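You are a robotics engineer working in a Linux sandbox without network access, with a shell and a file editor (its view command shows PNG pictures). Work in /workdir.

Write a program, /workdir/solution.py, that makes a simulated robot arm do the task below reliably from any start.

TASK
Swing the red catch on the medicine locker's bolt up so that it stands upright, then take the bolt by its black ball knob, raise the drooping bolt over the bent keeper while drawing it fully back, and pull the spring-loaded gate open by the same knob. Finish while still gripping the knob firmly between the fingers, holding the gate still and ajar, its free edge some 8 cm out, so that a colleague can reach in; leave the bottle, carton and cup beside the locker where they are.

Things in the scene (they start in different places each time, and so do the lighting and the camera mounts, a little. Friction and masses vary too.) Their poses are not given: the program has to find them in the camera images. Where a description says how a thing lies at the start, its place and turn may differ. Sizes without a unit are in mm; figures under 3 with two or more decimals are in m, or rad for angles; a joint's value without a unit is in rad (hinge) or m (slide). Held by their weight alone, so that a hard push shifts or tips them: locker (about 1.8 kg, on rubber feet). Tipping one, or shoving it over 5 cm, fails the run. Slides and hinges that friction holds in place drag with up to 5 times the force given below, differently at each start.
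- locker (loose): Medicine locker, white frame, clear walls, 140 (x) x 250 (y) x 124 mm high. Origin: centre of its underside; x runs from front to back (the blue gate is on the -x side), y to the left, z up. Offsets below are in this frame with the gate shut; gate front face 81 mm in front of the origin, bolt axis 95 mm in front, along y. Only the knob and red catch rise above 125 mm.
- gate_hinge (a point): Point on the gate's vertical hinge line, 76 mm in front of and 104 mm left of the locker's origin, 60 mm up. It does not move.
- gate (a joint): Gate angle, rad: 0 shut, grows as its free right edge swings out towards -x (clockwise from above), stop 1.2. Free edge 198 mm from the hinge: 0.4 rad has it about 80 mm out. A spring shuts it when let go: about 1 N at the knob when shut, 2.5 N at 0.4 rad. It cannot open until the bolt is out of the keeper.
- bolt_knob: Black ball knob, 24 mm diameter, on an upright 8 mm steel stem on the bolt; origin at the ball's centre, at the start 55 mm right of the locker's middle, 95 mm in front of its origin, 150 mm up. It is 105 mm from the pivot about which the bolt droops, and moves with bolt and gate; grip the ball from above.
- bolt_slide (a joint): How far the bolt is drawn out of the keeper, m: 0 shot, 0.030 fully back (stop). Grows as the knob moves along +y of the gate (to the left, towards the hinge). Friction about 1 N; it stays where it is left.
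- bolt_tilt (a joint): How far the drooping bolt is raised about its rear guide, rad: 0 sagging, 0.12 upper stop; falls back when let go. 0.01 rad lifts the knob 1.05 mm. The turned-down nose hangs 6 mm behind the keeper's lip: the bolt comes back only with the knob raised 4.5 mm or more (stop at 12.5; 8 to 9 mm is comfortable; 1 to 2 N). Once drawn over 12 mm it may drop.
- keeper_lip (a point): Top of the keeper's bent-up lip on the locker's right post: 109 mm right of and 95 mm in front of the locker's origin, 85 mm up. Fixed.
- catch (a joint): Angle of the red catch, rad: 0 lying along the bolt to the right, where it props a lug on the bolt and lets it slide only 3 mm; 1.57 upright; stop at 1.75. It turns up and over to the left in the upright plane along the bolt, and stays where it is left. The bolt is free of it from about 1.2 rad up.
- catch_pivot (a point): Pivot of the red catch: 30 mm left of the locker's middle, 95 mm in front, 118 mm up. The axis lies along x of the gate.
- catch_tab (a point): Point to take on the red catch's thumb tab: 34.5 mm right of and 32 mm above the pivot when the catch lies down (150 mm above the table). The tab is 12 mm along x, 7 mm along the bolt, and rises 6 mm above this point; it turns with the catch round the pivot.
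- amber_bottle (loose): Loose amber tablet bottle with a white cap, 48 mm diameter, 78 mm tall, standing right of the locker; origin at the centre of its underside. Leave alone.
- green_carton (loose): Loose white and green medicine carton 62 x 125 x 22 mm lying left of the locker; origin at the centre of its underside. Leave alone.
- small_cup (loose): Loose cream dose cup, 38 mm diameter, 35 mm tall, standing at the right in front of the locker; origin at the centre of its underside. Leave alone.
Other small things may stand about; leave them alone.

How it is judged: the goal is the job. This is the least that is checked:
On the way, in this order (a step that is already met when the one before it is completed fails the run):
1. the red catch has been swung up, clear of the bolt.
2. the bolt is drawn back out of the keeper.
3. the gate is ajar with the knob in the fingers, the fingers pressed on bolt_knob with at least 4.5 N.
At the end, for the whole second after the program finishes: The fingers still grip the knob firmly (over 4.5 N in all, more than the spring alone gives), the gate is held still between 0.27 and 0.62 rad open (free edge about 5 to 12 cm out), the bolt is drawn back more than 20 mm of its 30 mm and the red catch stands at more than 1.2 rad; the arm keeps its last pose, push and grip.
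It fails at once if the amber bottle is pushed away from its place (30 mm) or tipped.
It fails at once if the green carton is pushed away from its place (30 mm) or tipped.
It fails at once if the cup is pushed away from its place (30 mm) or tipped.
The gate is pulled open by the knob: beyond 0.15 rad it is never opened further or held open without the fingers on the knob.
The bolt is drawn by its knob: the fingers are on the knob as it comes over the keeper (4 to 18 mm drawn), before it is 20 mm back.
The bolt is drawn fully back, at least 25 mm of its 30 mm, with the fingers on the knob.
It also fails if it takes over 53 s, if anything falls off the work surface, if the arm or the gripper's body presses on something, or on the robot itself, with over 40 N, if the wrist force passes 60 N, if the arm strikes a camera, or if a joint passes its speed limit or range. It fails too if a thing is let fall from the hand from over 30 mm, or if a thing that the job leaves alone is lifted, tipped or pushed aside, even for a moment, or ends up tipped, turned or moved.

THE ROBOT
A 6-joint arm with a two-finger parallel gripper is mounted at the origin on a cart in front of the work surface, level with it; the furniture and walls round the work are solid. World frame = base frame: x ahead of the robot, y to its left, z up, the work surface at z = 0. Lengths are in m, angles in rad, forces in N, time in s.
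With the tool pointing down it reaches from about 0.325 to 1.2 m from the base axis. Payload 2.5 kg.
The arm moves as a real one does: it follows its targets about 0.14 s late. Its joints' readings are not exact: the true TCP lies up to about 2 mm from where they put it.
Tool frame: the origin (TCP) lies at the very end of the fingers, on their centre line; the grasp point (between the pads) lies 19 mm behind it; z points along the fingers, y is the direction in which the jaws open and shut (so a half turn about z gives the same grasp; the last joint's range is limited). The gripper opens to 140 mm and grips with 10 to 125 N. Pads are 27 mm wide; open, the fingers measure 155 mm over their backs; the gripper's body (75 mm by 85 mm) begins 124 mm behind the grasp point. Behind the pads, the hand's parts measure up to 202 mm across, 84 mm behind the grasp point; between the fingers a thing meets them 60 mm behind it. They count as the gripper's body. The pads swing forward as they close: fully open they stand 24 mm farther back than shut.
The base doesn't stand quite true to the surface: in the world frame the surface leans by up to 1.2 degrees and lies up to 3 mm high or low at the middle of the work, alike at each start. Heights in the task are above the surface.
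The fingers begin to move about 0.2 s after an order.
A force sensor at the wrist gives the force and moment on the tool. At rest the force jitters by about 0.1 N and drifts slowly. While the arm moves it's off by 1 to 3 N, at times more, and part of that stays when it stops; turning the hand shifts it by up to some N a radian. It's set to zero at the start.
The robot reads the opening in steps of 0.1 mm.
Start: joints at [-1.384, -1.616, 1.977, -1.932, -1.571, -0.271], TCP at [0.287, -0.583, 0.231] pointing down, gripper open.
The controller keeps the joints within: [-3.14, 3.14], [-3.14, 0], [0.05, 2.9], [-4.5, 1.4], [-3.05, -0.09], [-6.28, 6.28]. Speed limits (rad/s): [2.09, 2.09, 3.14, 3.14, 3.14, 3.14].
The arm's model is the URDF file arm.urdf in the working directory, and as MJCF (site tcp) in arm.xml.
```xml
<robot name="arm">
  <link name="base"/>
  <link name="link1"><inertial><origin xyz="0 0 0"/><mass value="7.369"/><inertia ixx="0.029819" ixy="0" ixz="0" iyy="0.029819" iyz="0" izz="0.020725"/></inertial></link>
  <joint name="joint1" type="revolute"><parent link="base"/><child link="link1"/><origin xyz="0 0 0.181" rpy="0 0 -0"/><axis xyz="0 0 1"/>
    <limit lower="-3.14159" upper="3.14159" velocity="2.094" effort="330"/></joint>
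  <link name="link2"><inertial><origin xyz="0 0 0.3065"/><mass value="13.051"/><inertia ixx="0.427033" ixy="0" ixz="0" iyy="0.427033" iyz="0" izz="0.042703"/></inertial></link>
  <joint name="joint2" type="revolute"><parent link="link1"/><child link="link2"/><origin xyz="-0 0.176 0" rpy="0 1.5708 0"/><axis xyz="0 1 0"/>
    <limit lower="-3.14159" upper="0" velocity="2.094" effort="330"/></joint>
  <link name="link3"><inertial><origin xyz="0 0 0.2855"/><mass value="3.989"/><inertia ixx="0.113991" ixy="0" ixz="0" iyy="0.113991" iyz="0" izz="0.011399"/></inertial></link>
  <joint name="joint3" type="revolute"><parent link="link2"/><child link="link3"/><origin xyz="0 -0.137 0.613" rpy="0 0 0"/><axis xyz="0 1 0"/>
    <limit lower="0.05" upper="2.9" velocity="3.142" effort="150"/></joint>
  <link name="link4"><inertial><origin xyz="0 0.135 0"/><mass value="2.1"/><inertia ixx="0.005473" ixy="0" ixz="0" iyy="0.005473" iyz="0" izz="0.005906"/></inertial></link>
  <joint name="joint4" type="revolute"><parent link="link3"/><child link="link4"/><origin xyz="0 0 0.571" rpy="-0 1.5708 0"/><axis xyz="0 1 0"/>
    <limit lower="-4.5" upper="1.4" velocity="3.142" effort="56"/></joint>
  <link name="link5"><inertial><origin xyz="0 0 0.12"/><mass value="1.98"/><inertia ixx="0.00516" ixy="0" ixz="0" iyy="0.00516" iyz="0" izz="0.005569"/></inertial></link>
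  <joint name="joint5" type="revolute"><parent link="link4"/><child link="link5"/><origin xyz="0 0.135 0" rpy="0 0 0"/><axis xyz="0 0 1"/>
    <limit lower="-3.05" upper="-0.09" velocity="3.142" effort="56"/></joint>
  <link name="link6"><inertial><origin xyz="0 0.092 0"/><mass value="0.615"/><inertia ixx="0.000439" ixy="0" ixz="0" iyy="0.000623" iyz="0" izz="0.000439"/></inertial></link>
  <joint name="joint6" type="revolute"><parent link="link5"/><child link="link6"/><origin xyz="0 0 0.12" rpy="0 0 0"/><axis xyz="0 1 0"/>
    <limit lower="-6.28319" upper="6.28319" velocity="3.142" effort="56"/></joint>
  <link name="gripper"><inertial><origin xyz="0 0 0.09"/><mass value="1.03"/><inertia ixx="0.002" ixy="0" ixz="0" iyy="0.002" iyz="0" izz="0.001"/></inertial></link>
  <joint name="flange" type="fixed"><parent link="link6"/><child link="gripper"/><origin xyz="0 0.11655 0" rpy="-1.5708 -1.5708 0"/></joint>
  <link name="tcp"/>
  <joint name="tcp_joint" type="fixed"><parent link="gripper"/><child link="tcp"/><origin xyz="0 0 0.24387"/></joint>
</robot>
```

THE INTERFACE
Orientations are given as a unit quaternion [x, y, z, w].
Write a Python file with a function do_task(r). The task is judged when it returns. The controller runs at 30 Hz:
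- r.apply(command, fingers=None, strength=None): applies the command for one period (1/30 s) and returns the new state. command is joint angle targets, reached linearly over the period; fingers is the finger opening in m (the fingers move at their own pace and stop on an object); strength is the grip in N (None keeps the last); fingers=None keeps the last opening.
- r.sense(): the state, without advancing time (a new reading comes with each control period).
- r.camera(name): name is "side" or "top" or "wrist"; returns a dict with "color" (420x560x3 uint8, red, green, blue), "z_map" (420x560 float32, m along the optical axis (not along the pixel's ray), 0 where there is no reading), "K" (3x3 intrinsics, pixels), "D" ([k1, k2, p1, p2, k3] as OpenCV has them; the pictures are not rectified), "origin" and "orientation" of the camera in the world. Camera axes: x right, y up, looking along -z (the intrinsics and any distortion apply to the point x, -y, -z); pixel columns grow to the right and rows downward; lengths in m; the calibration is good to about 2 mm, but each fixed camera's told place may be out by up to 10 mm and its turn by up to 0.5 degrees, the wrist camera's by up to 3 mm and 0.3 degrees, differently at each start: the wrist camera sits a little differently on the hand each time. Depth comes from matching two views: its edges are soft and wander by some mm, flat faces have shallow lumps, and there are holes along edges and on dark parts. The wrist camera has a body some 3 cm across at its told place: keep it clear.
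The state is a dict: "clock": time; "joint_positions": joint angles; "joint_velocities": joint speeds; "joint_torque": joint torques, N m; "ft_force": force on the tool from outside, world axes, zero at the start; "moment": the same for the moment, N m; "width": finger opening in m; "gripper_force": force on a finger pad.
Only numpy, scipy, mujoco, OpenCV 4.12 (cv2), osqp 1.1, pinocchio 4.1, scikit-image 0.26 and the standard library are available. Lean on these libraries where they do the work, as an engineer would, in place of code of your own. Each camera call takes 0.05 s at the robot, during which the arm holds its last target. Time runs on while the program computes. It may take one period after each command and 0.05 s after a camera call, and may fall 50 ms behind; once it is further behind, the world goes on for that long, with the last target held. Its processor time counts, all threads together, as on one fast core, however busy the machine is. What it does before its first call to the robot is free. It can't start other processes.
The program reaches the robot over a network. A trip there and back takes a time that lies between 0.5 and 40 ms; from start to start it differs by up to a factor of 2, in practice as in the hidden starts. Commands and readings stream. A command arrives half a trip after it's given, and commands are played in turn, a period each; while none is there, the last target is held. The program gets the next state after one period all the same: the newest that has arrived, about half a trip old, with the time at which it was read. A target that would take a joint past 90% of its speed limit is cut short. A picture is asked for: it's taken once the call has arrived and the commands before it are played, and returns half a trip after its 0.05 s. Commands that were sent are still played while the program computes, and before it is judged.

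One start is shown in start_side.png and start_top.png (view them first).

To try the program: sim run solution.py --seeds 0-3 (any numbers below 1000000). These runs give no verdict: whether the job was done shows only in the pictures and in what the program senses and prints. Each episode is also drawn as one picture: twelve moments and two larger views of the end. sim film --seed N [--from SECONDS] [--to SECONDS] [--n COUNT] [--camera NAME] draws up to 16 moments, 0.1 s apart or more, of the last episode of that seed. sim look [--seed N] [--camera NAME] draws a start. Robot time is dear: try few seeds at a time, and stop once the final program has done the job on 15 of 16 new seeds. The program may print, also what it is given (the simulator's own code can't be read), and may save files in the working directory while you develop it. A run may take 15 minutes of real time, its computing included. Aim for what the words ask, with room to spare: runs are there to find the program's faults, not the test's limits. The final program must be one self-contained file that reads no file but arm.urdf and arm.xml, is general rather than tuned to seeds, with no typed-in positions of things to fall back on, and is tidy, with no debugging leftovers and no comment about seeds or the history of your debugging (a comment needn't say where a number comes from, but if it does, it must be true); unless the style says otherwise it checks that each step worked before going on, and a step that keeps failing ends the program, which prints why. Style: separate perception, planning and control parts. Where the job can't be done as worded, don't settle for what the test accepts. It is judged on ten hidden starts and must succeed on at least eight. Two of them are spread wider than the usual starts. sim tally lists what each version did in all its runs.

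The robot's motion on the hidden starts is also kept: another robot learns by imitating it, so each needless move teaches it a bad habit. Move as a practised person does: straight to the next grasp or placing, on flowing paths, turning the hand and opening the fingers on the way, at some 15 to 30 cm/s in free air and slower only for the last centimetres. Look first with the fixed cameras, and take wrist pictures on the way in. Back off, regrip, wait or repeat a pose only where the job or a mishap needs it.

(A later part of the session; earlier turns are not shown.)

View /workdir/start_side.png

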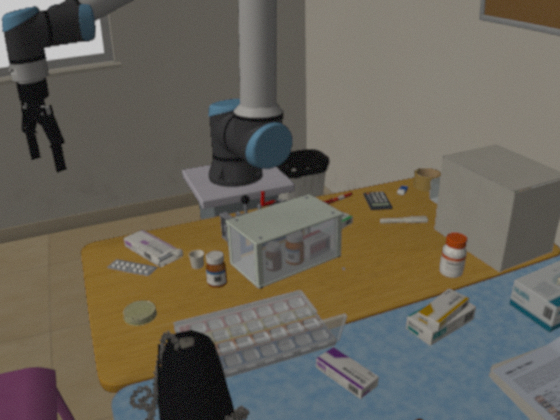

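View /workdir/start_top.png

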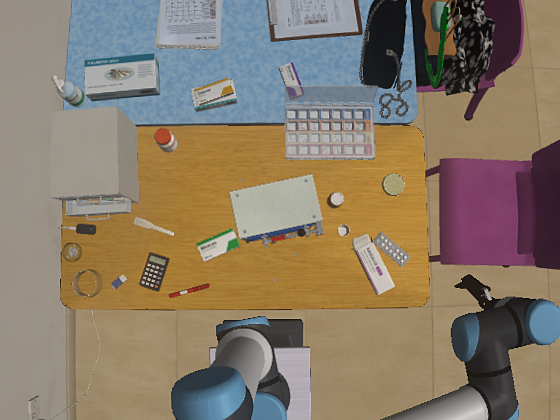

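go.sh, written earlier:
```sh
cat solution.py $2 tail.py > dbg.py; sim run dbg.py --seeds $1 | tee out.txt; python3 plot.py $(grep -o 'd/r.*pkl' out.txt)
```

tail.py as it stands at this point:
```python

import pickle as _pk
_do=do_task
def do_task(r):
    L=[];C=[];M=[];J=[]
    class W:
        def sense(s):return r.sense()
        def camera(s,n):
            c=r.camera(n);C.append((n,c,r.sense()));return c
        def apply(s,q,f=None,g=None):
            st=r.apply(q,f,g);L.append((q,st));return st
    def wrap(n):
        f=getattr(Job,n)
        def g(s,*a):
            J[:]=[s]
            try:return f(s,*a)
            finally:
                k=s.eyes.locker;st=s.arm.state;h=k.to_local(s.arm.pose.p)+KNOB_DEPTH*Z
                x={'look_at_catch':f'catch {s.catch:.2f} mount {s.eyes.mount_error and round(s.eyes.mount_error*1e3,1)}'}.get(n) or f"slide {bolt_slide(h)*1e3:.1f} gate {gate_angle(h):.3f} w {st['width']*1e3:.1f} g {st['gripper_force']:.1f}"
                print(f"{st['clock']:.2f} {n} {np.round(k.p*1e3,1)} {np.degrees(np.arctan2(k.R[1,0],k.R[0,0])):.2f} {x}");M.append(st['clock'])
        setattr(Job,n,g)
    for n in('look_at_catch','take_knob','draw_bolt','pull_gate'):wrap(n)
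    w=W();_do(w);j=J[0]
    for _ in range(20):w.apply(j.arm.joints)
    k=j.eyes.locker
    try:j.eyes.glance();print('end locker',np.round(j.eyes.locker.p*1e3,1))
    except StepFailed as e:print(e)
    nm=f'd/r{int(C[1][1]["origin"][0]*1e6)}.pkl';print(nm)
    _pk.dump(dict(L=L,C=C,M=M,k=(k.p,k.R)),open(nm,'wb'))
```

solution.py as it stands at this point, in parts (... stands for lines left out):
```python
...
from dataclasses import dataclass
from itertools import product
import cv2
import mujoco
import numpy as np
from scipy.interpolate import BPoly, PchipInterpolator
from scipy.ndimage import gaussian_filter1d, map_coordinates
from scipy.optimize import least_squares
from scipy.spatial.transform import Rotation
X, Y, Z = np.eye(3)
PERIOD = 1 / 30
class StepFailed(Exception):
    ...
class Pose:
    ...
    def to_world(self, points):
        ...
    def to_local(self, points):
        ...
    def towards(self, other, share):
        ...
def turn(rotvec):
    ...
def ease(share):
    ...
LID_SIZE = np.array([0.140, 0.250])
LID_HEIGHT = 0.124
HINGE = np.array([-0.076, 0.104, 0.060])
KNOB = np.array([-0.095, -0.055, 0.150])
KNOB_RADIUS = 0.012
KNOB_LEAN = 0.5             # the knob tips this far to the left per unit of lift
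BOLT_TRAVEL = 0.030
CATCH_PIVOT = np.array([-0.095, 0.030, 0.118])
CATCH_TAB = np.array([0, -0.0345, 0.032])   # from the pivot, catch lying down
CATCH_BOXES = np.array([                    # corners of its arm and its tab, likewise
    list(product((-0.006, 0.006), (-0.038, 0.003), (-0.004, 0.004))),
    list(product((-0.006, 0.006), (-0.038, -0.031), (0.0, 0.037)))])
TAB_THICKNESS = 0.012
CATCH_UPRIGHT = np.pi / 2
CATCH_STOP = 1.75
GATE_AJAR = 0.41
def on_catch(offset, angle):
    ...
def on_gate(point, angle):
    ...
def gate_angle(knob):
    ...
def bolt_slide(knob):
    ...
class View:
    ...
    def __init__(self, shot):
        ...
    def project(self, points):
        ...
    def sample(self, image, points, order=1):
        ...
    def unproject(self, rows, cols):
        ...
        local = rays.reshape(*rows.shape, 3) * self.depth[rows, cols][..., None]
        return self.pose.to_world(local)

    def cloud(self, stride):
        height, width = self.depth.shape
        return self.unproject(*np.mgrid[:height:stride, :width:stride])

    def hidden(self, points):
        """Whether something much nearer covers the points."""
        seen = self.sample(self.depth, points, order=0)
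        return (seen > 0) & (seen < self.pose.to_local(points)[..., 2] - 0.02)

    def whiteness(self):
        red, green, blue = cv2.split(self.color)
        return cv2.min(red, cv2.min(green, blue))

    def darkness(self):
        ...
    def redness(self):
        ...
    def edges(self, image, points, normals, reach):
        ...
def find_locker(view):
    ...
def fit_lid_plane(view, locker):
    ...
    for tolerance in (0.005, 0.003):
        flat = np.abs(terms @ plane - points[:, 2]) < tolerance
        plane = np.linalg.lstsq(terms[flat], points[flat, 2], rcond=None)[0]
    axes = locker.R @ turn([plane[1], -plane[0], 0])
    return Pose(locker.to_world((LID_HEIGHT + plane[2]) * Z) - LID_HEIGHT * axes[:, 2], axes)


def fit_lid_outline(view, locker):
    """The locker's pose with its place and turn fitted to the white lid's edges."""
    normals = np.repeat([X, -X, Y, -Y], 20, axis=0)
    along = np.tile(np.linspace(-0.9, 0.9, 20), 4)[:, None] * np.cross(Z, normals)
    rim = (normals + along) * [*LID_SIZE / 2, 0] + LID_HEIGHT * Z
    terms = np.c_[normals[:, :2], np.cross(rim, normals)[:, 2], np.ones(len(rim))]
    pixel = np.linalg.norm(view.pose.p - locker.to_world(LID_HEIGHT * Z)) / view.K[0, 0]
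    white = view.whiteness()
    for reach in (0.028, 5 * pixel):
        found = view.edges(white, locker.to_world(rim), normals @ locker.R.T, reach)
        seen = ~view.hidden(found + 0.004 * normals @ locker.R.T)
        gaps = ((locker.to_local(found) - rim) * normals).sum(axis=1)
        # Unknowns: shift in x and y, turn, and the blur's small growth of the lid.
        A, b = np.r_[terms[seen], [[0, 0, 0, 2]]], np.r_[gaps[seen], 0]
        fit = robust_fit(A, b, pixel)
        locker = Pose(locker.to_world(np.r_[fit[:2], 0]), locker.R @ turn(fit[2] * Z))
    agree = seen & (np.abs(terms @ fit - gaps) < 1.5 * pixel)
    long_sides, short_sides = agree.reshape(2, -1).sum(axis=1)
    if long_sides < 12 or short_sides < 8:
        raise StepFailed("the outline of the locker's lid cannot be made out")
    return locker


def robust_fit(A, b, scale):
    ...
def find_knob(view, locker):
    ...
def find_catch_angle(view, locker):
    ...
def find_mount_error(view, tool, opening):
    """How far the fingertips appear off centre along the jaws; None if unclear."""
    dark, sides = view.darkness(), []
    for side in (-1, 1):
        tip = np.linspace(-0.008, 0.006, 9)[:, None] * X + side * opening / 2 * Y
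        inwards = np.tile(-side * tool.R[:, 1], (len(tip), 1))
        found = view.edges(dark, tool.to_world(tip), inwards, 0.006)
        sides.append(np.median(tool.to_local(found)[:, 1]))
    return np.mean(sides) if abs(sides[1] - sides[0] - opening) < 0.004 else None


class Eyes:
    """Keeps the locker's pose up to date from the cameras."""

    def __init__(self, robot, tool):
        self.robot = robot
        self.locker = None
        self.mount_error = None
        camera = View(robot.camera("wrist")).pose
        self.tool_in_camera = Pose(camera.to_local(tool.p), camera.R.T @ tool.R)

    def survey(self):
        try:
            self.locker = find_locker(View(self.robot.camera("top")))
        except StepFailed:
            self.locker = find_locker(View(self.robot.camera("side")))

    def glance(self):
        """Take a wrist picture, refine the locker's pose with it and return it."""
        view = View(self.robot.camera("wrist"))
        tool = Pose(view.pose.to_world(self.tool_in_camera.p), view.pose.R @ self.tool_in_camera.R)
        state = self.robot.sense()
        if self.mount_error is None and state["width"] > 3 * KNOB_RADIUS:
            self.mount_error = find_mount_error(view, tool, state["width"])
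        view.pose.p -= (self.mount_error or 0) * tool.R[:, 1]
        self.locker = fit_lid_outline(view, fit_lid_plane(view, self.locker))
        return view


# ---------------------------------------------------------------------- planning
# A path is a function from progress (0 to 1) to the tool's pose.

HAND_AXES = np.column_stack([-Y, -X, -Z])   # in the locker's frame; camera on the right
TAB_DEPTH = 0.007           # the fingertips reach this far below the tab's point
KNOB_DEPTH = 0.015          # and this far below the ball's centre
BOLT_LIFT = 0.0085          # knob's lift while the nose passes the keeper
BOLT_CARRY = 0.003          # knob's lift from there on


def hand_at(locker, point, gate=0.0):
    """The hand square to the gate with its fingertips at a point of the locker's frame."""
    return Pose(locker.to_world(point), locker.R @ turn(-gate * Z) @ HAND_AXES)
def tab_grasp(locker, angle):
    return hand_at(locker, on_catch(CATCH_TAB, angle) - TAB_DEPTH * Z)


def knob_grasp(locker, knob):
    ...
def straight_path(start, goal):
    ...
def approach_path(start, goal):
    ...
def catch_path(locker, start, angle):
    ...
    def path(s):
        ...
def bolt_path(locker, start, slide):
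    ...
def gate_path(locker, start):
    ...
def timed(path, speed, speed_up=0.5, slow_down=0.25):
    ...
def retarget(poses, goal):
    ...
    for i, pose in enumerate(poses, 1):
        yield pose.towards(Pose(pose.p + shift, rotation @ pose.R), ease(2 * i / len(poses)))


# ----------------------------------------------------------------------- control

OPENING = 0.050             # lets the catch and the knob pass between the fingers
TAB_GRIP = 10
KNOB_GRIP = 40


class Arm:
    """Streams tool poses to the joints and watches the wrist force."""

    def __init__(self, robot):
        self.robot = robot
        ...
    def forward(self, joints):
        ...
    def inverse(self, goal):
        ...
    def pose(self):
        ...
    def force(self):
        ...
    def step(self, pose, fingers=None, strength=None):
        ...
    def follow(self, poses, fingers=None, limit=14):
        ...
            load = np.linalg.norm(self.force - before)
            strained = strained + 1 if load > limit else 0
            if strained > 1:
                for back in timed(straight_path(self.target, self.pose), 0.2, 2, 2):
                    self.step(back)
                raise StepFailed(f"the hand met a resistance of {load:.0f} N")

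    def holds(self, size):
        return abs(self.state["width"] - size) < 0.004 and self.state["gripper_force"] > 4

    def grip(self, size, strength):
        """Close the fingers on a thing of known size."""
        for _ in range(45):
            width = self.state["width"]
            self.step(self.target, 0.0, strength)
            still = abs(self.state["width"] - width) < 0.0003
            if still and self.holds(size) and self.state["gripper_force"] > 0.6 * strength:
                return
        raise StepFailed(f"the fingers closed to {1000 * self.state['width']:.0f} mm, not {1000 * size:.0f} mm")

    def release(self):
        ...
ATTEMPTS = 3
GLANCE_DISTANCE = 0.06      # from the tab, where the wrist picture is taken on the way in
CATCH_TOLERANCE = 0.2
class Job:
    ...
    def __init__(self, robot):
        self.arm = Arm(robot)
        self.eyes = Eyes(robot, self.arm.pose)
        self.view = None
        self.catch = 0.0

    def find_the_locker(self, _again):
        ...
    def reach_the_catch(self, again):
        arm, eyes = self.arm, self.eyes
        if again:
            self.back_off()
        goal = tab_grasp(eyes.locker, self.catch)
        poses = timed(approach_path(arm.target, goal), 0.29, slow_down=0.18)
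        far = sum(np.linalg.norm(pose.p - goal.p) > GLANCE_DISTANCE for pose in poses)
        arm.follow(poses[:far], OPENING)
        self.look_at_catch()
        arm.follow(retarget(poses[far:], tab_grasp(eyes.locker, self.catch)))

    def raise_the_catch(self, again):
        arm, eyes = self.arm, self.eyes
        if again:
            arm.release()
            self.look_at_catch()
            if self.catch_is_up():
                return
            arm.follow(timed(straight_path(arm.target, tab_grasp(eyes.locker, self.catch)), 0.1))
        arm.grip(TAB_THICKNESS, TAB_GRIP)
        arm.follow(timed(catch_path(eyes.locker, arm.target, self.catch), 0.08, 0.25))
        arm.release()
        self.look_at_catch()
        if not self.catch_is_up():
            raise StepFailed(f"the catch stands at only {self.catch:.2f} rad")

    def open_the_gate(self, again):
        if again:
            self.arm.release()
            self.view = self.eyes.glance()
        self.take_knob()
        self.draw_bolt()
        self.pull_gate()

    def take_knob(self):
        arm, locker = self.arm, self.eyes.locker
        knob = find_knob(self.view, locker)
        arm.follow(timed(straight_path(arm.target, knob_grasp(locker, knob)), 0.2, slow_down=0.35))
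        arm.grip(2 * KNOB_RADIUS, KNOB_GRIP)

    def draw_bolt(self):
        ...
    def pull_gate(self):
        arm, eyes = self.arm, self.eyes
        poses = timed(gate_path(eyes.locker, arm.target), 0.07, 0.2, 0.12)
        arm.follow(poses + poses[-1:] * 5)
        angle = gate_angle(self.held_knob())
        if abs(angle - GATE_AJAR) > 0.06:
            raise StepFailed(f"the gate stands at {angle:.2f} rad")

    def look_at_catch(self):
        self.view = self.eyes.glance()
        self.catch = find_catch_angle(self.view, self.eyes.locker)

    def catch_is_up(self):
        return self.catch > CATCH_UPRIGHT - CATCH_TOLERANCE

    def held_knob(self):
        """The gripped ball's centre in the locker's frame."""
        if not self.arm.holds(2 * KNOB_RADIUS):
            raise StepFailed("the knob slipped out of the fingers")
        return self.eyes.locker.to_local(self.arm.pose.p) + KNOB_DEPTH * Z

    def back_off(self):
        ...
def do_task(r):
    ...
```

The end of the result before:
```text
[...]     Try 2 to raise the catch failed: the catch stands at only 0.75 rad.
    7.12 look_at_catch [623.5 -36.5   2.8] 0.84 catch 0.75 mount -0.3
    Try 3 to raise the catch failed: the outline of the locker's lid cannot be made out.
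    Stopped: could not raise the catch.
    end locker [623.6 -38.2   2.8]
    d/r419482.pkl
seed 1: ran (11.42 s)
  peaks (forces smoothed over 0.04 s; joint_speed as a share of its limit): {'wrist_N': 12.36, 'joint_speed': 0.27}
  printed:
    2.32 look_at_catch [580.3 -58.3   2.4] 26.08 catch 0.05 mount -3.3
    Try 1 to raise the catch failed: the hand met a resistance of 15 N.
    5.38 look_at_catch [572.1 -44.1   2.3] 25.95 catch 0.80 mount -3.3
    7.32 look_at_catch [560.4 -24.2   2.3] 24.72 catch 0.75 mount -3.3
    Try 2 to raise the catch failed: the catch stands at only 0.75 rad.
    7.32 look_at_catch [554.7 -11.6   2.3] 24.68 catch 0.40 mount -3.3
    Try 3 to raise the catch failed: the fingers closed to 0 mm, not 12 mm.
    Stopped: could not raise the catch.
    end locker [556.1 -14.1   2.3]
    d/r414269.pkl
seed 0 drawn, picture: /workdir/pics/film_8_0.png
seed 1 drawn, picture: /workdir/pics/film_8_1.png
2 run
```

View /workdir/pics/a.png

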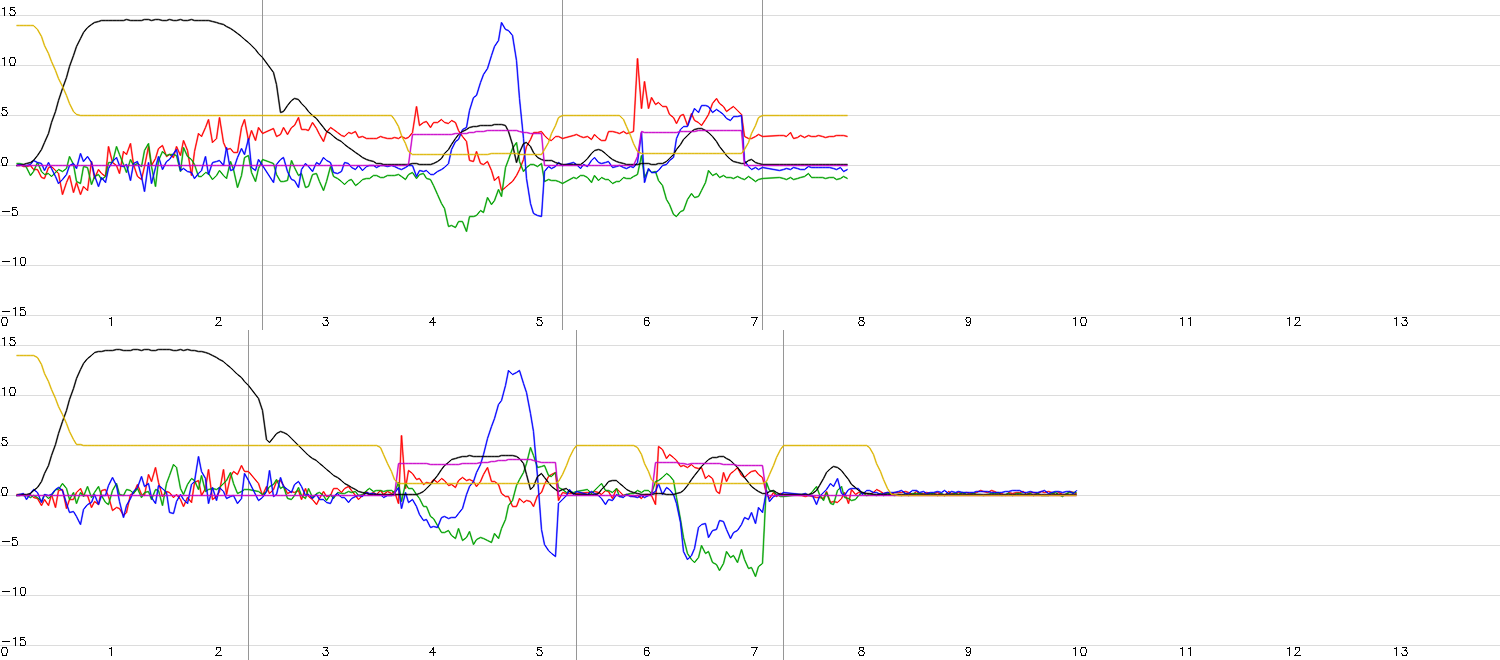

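```bash
cd /workdir; sim film --seed 1 --from 3.6 --to 7.4 --n 12 --camera wrist; ls -t pics | head -1 | xargs -I{} cp pics/{} pics/b.png
python3 - <<'E'
import pickle
from solution import *
np.set_printoptions(precision=1,suppress=True,linewidth=150)
class F:
    def sense(s):return d['L'][0][1]
for f in('r419482','r414269'):
  d=pickle.load(open(f'd/{f}.pkl','rb'));a=Arm(F());k=Pose(*d['k'])
  S=[(q,s) for q,s in d['L'] if 3.55<s['clock']<5.1];s0=S[0][1];p0=a.forward(S[0][0]).p
  for q,s in S[::2]:print(s['clock'],(a.forward(q).p-p0)@k.R*1e3,(a.forward(s['joint_positions']).p-p0)@k.R*1e3,(s['ft_force']-s0['ft_force'])@k.R,(s['moment']-s0['moment'])@k.R*100,round(s['width']*1e3,1),round(s['gripper_force'],1))
E
```

View /workdir/pics/b.png

```text
picture: /workdir/pics/part_0_1.png
3.5833 [0. 0. 0.] [0.  0.  0.1] [0. 0. 0.] [0. 0. 0.] 50.0 0.0
3.65 [0. 0. 0.] [-0.  0. -0.] [-0.1  0.2 -0.1] [-0.8  0.7  0.3] 50.0 0.0
3.7167 [0. 0. 0.] [-0. -0. -0.] [-0.1  0.3 -0.3] [-0.5 -0.1 -0.1] 38.0 0.0
3.7833 [0. 0. 0.] [0. 0. 0.] [-0.1 -0.1 -0.2] [-0.9  0.  -0. ] 21.4 0.0
3.85 [0. 0. 0.] [ 0.1 -0.   0.1] [ 0.5  0.6 -0.1] [ 11.4 -18.8  -0.4] 10.9 12.2
3.9167 [-0.  0.  0.] [ 0.1 -0.   0.1] [ 1.3  0.4 -0.6] [  5.6 -44.3   0.1] 10.9 12.2
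3.9833 [-0.   0.6  0.3] [0.1 0.  0.1] [ 1.7 -0.  -0.6] [ -4.1 -58.3   0.2] 10.9 12.2
4.05 [-0.   2.3  1.3] [0.1 0.2 0.2] [ 1.5 -0.8 -0.9] [-28.3 -49.9   0.8] 10.9 12.2
4.1167 [-0.   5.6  2.8] [0.1 1.  0.6] [ 1.8 -2.5 -0.4] [-65.6 -43.3   0.4] 10.9 12.2
4.1833 [-0.  10.3  4.4] [0.1 2.8 1.7] [ 1.4 -4.8  0.2] [-135.4  -30.6    0.5] 10.9 12.3
4.25 [-0.  15.5  5.6] [0.2 6.  3.1] [ 1.5 -4.9  2.4] [-148.5  -30.5    1.3] 10.9 12.4
4.3167 [-0.  20.8  6.2] [ 0.3 10.2  4.6] [ 0.1 -4.3  3.6] [-163.7    8.9   -0.8] 10.9 12.6
4.3833 [-0.  26.1  6.2] [ 0.4 15.   5.8] [-2.3 -3.9  5.5] [-170.3   47.2   -1.5] 10.9 13.0
4.45 [-0.  31.4  5.6] [ 0.5 20.1  6.4] [-1.4 -3.7  6.9] [-163.7   82.4   -2.3] 10.9 13.2
4.5167 [-0.  36.6  4.4] [ 0.5 25.3  6.6] [-2.7 -3.5  9.1] [-141.5  111.    -4. ] 10.9 13.5
4.5833 [-0.  41.6  2.6] [ 0.5 30.6  6. ] [-3.3 -2.7 11. ] [-106.3  141.8   -5.5] 11.0 13.7
4.65 [-0.  46.4  0.3] [ 0.5 35.8  4.9] [-3.9 -1.1 12.5] [-58.9 174.3  -6.3] 11.0 13.9
4.7167 [ 0.1 44.   1.3] [ 0.5 40.8  3.3] [-5.   1.1 13.5] [ 14.  181.5  -6.9] 11.0 13.9
4.7833 [ 0.4 38.2  3.8] [ 0.4 43.2  2.2] [-4.3  2.9 13. ] [ 55.8 160.2  -6.7] 11.0 13.9
4.85 [ 0.5 35.8  4.9] [ 0.4 41.7  2.8] [-3.2  1.7  6.6] [ 64.7 132.1  -5. ] 10.9 13.4
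4.9167 [ 0.5 35.8  4.9] [ 0.3 38.8  3.8] [-0.9  1.1 -1.4] [51.3 59.6 -2.3] 10.9 12.8
4.9833 [ 0.5 35.8  4.9] [ 0.2 37.2  4.2] [ 0.6  1.3 -4.8] [66.2  0.2 -1.2] 10.9 12.7
5.05 [ 0.5 35.8  4.9] [ 0.2 36.5  4.3] [ 0.6  1.5 -5.1] [ 72.5 -16.8   0. ] 10.9 12.7
3.5833 [0. 0. 0.] [-0.  0.  0.] [0. 0. 0.] [0. 0. 0.] 40.1 0.0
3.65 [0. 0. 0.] [0. 0. 0.] [0.1 0.  0.2] [ 0.1  0.6 -0.7] 23.5 0.0
3.7167 [0. 0. 0.] [ 0.1 -0.   0.1] [-0.9  0.9  0.9] [38.9 20.3 -1.9] 11.0 12.6
3.7833 [-0.  0.  0.] [ 0.1 -0.   0.1] [0.6 0.8 0.5] [ 19.6 -11.5  -1.4] 11.0 12.6
3.85 [-0.   0.5  0.4] [0.1 0.  0. ] [ 2.1  0.3 -0.3] [  1.6 -61.6  -0.4] 11.0 12.6
3.9167 [-0.   2.   1.8] [0.1 0.1 0.1] [ 1.6 -0.8 -1.7] [-39.5 -51.5  -1. ] 11.0 12.5
3.9833 [-0.1  4.8  4.1] [0.  0.8 0.7] [ 1.3 -1.5 -2.3] [-64.5 -42.9  -1.4] 11.0 12.4
4.05 [-0.2  8.9  6.8] [-0.1  2.3  2. ] [ 1.5 -2.8 -3. ] [-110.7  -37.3   -0.4] 11.0 12.4
4.1167 [-0.3 13.6  9.2] [-0.1  4.9  4. ] [ 1.6 -4.1 -2.1] [-120.3  -36.9   -0.1] 11.0 12.3
4.1833 [-0.5 18.6 11.1] [-0.2  8.5  6.5] [ 0.9 -4.  -2.1] [-125.7  -37.6   -0.1] 11.0 12.3
4.25 [-0.6 23.7 12.5] [-0.2 12.8  8.8] [ 0.7 -4.7 -2. ] [-135.1  -36.7   -1.5] 11.0 12.4
4.3167 [-0.7 29.  13.2] [-0.3 17.6 10.8] [ 1.7 -4.9 -1.2] [-147.5  -36.6   -0.3] 11.0 12.4
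4.3833 [-0.8 34.3 13.3] [-0.4 22.6 12.2] [ 1.5 -4.   1.1] [-160.4  -35.9   -0.3] 11.0 12.6
4.45 [-1.  39.6 12.8] [-0.4 27.7 13.2] [ 0.8 -4.8  2.5] [-168.7  -35.6   -0.7] 11.0 12.8
4.5167 [-1.1 44.9 11.8] [-0.5 32.8 13.6] [ 2.1 -4.7  4.3] [-170.6  -37.8   -0.4] 11.0 13.0
4.5833 [-1.2 49.9 10.1] [-0.5 38.  13.4] [ 1.4 -5.1  7. ] [-160.2  -39.6   -0.3] 11.0 13.3
4.65 [-1.3 54.8  7.9] [-0.6 43.  12.6] [ 1.  -4.8  9.3] [-133.    -9.2   -0.8] 11.0 13.6
4.7167 [-1.5 59.1  5.3] [-0.6 48.1 11.1] [-0.2 -2.8 11.2] [-89.9  21.9  -1.6] 11.0 13.9
4.7833 [-1.5 62.3  2.9] [-0.7 52.9  9.1] [-1.2 -1.  12.2] [-30.2  44.3  -1.6] 11.0 14.1
4.85 [-1.3 60.1  4.4] [-0.9 57.2  6.7] [-0.4  1.2 12.7] [25.8 44.2 -1.6] 11.0 14.2
4.9167 [-0.9 55.1  7.7] [-1.  59.5  5.3] [-0.6  2.7 10.5] [54.1 18.4 -1.1] 11.0 14.2
4.9833 [-0.7 52.9  9.1] [-1.  58.5  5.8] [-1.1  3.5  6.5] [130.8   8.5  -1.5] 11.0 13.8
5.05 [-0.7 52.9  9.1] [-0.9 56.   7.3] [ 0.2  2.5 -3.3] [110.3 -26.5  -0.6] 11.0 13.0
```

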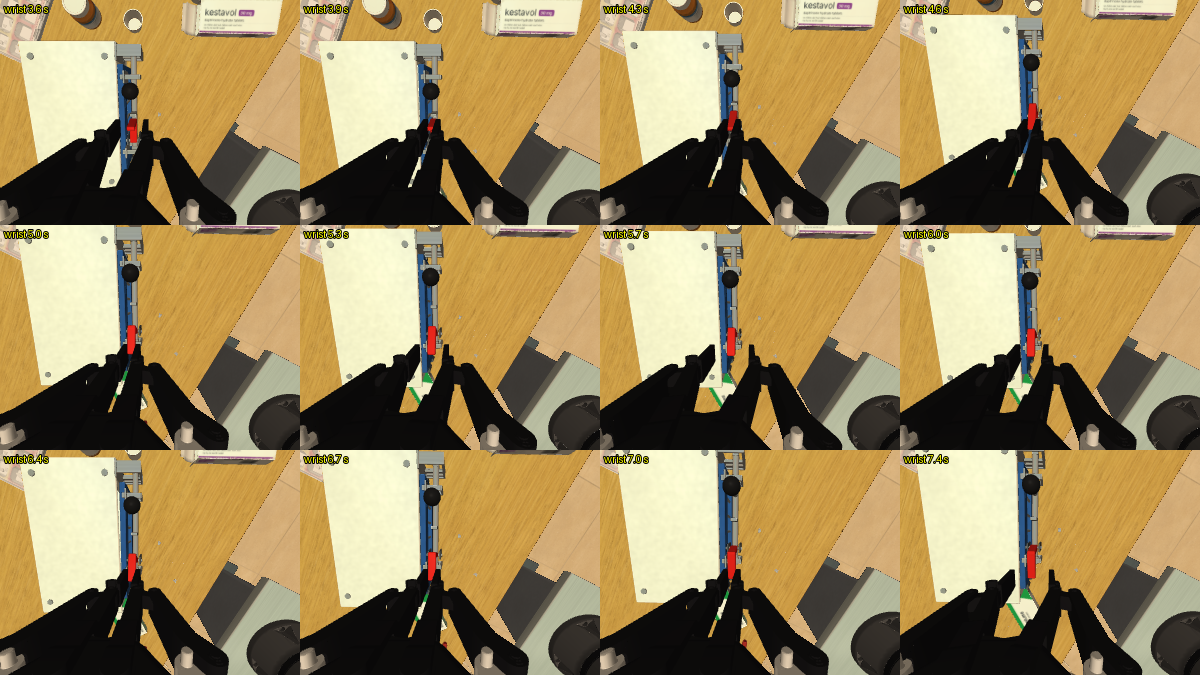

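```bash
cd /workdir; python3 - <<'E'
s=open('solution.py').read()
def R(a,b):
    global s
    assert s.count(a)==1,a
    s=s.replace(a,b)
R('''def fit_lid_outline(view, locker):
    """The locker's pose with its place and turn fitted to the white lid's edges."""
''','''def fit_lid_outline(view, locker, use_ends=True):
    """The locker's pose with its place and turn fitted to the white lid's edges.

    Without the lid's two ends, the place along the bolt stays as it was.
    """
''')
R('''        seen = ~view.hidden(found + 0.004 * normals @ locker.R.T)
''','''        seen = view.shows(found + 0.004 * normals @ locker.R.T) & (use_ends | (normals[:, 1] == 0))
''')
R('''A, b = np.r_[terms[seen], [[0, 0, 0, 2]]], np.r_[gaps[seen], 0]''','''A, b = np.r_[terms[seen], np.diag([0.01, 0.01, 0.001, 2])], np.r_[gaps[seen], np.zeros(4)]''')
R('''    long_sides, short_sides = agree.reshape(2, -1).sum(axis=1)
    if long_sides < 12 or short_sides < 8:''','''    on_sides, on_ends = agree.reshape(2, -1).sum(axis=1)
    if on_sides < 12 or (use_ends and on_ends < 8):''')
R('''    def hidden(self, points):
        """Whether something much nearer covers the points."""
        seen = self.sample(self.depth, points, order=0)
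        return (seen > 0) & (seen < self.pose.to_local(points)[..., 2] - 0.02)
''','''    def shows(self, points):
        """Whether the points are in the picture with nothing much nearer covering them."""
        pixels = self.project(points)
        depth = self.sample(self.depth, points, order=0)
        covered = (depth > 0) & (depth < self.pose.to_local(points)[:, 2] - 0.02)
        return ((pixels >= 0) & (pixels < self.depth.shape[::-1])).all(axis=1) & ~covered
''')
R('''    """Keeps the locker's pose up to date from the cameras."""''','''    """Keeps the locker's pose, the catch's angle and the knob's place up to date."""''')
R('''        self.locker = None
''','''        self.locker = self.catch = self.knob = None
''')
R('def glance(self):','def glance(self, use_ends=True):')
R('''fit_lid_plane(view, self.locker))
        return view
''','''fit_lid_plane(view, self.locker), use_ends)
        return view

    def look_on_the_way_in(self):
        view = self.glance()
        self.knob = find_knob(view, self.locker)
        self.catch = find_catch_angle(view, self.locker)

    def look_from_the_catch(self):
        """The lid's ends are out of sight here; the knob shows any shift along the bolt."""
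        view = self.glance(use_ends=False)
        shift = (find_knob(view, self.locker) - self.knob) * Y
        self.locker = Pose(self.locker.to_world(shift), self.locker.R)
        self.catch = find_catch_angle(view, self.locker)

    def look_from_the_knob(self):
        view = self.glance()
        self.knob = find_knob(view, self.locker)
''')
R('''TAB_DEPTH = 0.007           # the fingertips reach this far below the tab's point
KNOB_DEPTH = 0.015          # and this far below the ball's centre
''','''TAB_HOLD = np.array([0, 0.006, -0.006])     # tab in the pads' corner, where it swivels easily
KNOB_DEPTH = 0.015          # the fingertips reach this far below the ball's centre
''')
R('- TAB_DEPTH * Z','+ TAB_HOLD')
R('TAB_GRIP = 10\n','TAB_GRIP = 10\nTAB_SQUEEZE = 0.0005        # a light pinch: a firm one would drag the locker along\n')
R('''    def holds(self, size):
        return abs(self.state["width"] - size) < 0.004 and self.state["gripper_force"] > 4

    def grip(self, size, strength):
        """Close the fingers on a thing of known size."""''','''    def holds(self, size, force):
        return abs(self.state["width"] - size) < 0.004 and self.state["gripper_force"] > force

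    def grip(self, size, opening, strength, force):
        """Close towards `opening` until a thing of known size is held with `force`."""''')
R('self.step(self.target, 0.0, strength)','self.step(self.target, opening, strength)')
R('''self.holds(size) and self.state["gripper_force"] > 0.6 * strength''','self.holds(size, force)')
R('arm.grip(TAB_THICKNESS, TAB_GRIP)','arm.grip(TAB_THICKNESS, TAB_THICKNESS - TAB_SQUEEZE, TAB_GRIP, force=1)')
R('arm.grip(2 * KNOB_RADIUS, KNOB_GRIP)','arm.grip(2 * KNOB_RADIUS, 0.0, KNOB_GRIP, force=KNOB_GRIP / 2)')
R('holds(2 * KNOB_RADIUS)','holds(2 * KNOB_RADIUS, KNOB_GRIP / 2)')
R('''        self.view = None
        self.catch = 0.0
''','')
R('''    def look_at_catch(self):
        self.view = self.eyes.glance()
        self.catch = find_catch_angle(self.view, self.eyes.locker)

''','')
R('goal = tab_grasp(eyes.locker, self.catch)','goal = tab_grasp(eyes.locker, 0.0)')
R('''OPENING)
        self.look_at_catch()''','''OPENING)
        eyes.look_on_the_way_in()''')
R('self.view = self.eyes.glance()','self.eyes.look_from_the_knob()')
R('''        arm, locker = self.arm, self.eyes.locker
        knob = find_knob(self.view, locker)
        arm.follow(timed(straight_path(arm.target, knob_grasp(locker, knob)), 0.2, slow_down=0.35))''','''        arm, goal = self.arm, knob_grasp(self.eyes.locker, self.eyes.knob)
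        arm.follow(timed(straight_path(arm.target, goal), 0.2, slow_down=0.35))''')
i=s.index('class Job');s=s[:i]+s[i:].replace('self.look_at_catch()','eyes.look_from_the_catch()').replace('return self.catch >','return self.eyes.catch >').replace('self.catch)','eyes.catch)').replace('self.catch:','eyes.catch:')
open('solution.py','w').write(s)
s=open('tail.py').read()
R('''x={'look_at_catch':f'catch {s.catch:.2f} mount {s.eyes.mount_error and round(s.eyes.mount_error*1e3,1)}'}.get(n) or''','''x=f'catch {s.eyes.catch:.2f} knob {np.round(s.eyes.knob[:2]*1e3,1)} mount {s.eyes.mount_error and round(s.eyes.mount_error*1e3,1)}' if 'catch' in n else''')
R("('look_at_catch',","('reach_the_catch','raise_the_catch',")
open('tail.py','w').write(s)
E
bash go.sh 0-1
```

View /workdir/pics/a.png

```text
seed 0: ran (11.82 s)
  peaks (forces smoothed over 0.04 s; joint_speed as a share of its limit): {'wrist_N': 4.51, 'joint_speed': 0.3}
  printed:
    3.45 reach_the_catch [625.7 -64.7   3.1] 0.81 catch 0.25 knob [-93.8 -55.3] mount -0.3
    5.38 raise_the_catch [623.8 -64.9   2.8] 0.82 catch 1.45 knob [-93.8 -55.3] mount -0.3
    6.95 take_knob [623.8 -64.9   2.8] 0.82 slide -0.3 gate -0.009 w 20.6 g 39.5
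    8.38 draw_bolt [624.3 -64.    3.2] 1.04 slide 28.8 gate -0.007 w 20.6 g 39.5
    9.78 pull_gate [624.3 -64.    3.2] 1.04 slide 29.3 gate 0.401 w 20.6 g 39.4
    The gate is held ajar by the knob.
    end locker [625.9 -65.5   3.4]
    d/r419482.pkl
seed 1: ran (11.79 s)
  peaks (forces smoothed over 0.04 s; joint_speed as a share of its limit): {'wrist_N': 4.84, 'joint_speed': 0.27}
  printed:
    3.32 reach_the_catch [580.2 -58.5   2.4] 25.98 catch 0.05 knob [-93.9 -55.1] mount -3.3
    5.35 raise_the_catch [579.2 -59.    2.2] 26.01 catch 1.45 knob [-93.9 -55.1] mount -3.3
    6.92 take_knob [579.2 -59.    2.2] 26.01 slide -0.1 gate -0.008 w 20.6 g 39.5
    8.35 draw_bolt [579.1 -58.3   2.5] 26.05 slide 28.8 gate -0.007 w 20.6 g 39.4
    9.75 pull_gate [579.1 -58.3   2.5] 26.05 slide 29.3 gate 0.401 w 20.6 g 39.3
    The gate is held ajar by the knob.
    end locker [580.8 -58.1   2.8]
    d/r414269.pkl
seed 0 drawn, picture: /workdir/pics/film_10_0.png
seed 1 drawn, picture: /workdir/pics/film_10_1.png
2 run
```

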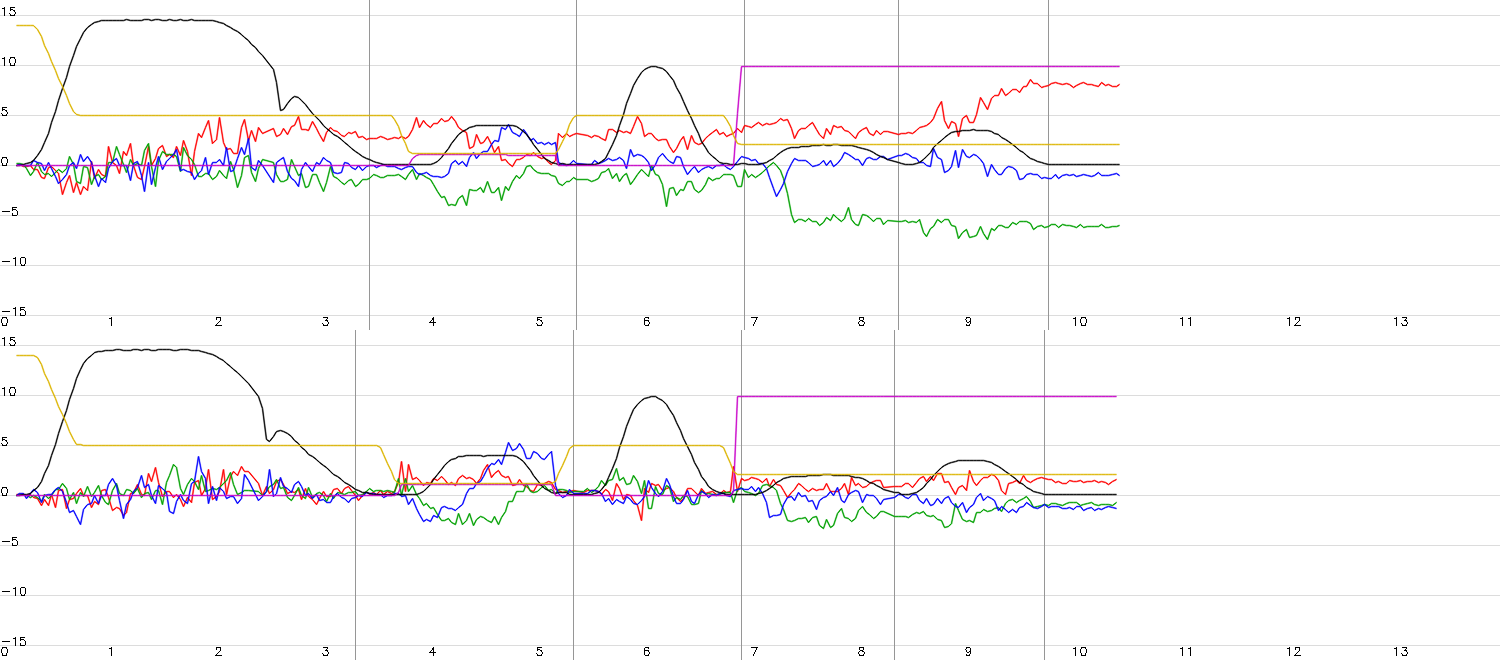

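View /workdir/pics/film_10_0.png

```bash
cd /workdir; cat > ov.py <<'E'
import sys,pickle
from solution import *
class F:
    i=-1
    def camera(s,n):s.i+=1;return d['C'][s.i][1]
    def sense(s):return d['C'][max(s.i,0)][2]
rows=[];g=Eyes.glance
def gl(s,*a,**k):s.v=g(s,*a,**k);return s.v
Eyes.glance=gl
for f in sys.argv[1:]:
    d=pickle.load(open(f,'rb'));e=Job(F()).eyes;e.survey();row=[]
    for fn in(e.look_on_the_way_in,e.look_from_the_catch,e.glance,e.glance):
        fn();S=4;v=e.v;im=cv2.resize(((v.color[...,::-1]/255.)**.6*255).astype('uint8'),None,fx=S,fy=S,interpolation=cv2.INTER_CUBIC)
        for b in v.project(e.locker.to_world(on_catch(CATCH_BOXES,e.catch))):cv2.polylines(im,[cv2.convexHull(((b+.5)*S).astype('i4'))],True,(0,255,0))
        row.append(im[130*S:320*S,195*S:305*S])
    rows.append(np.hstack(row))
cv2.imwrite('pics/b.png',np.vstack(rows))
E
python3 ov.py d/r419482.pkl d/r414269.pkl
```

View /workdir/pics/b.png

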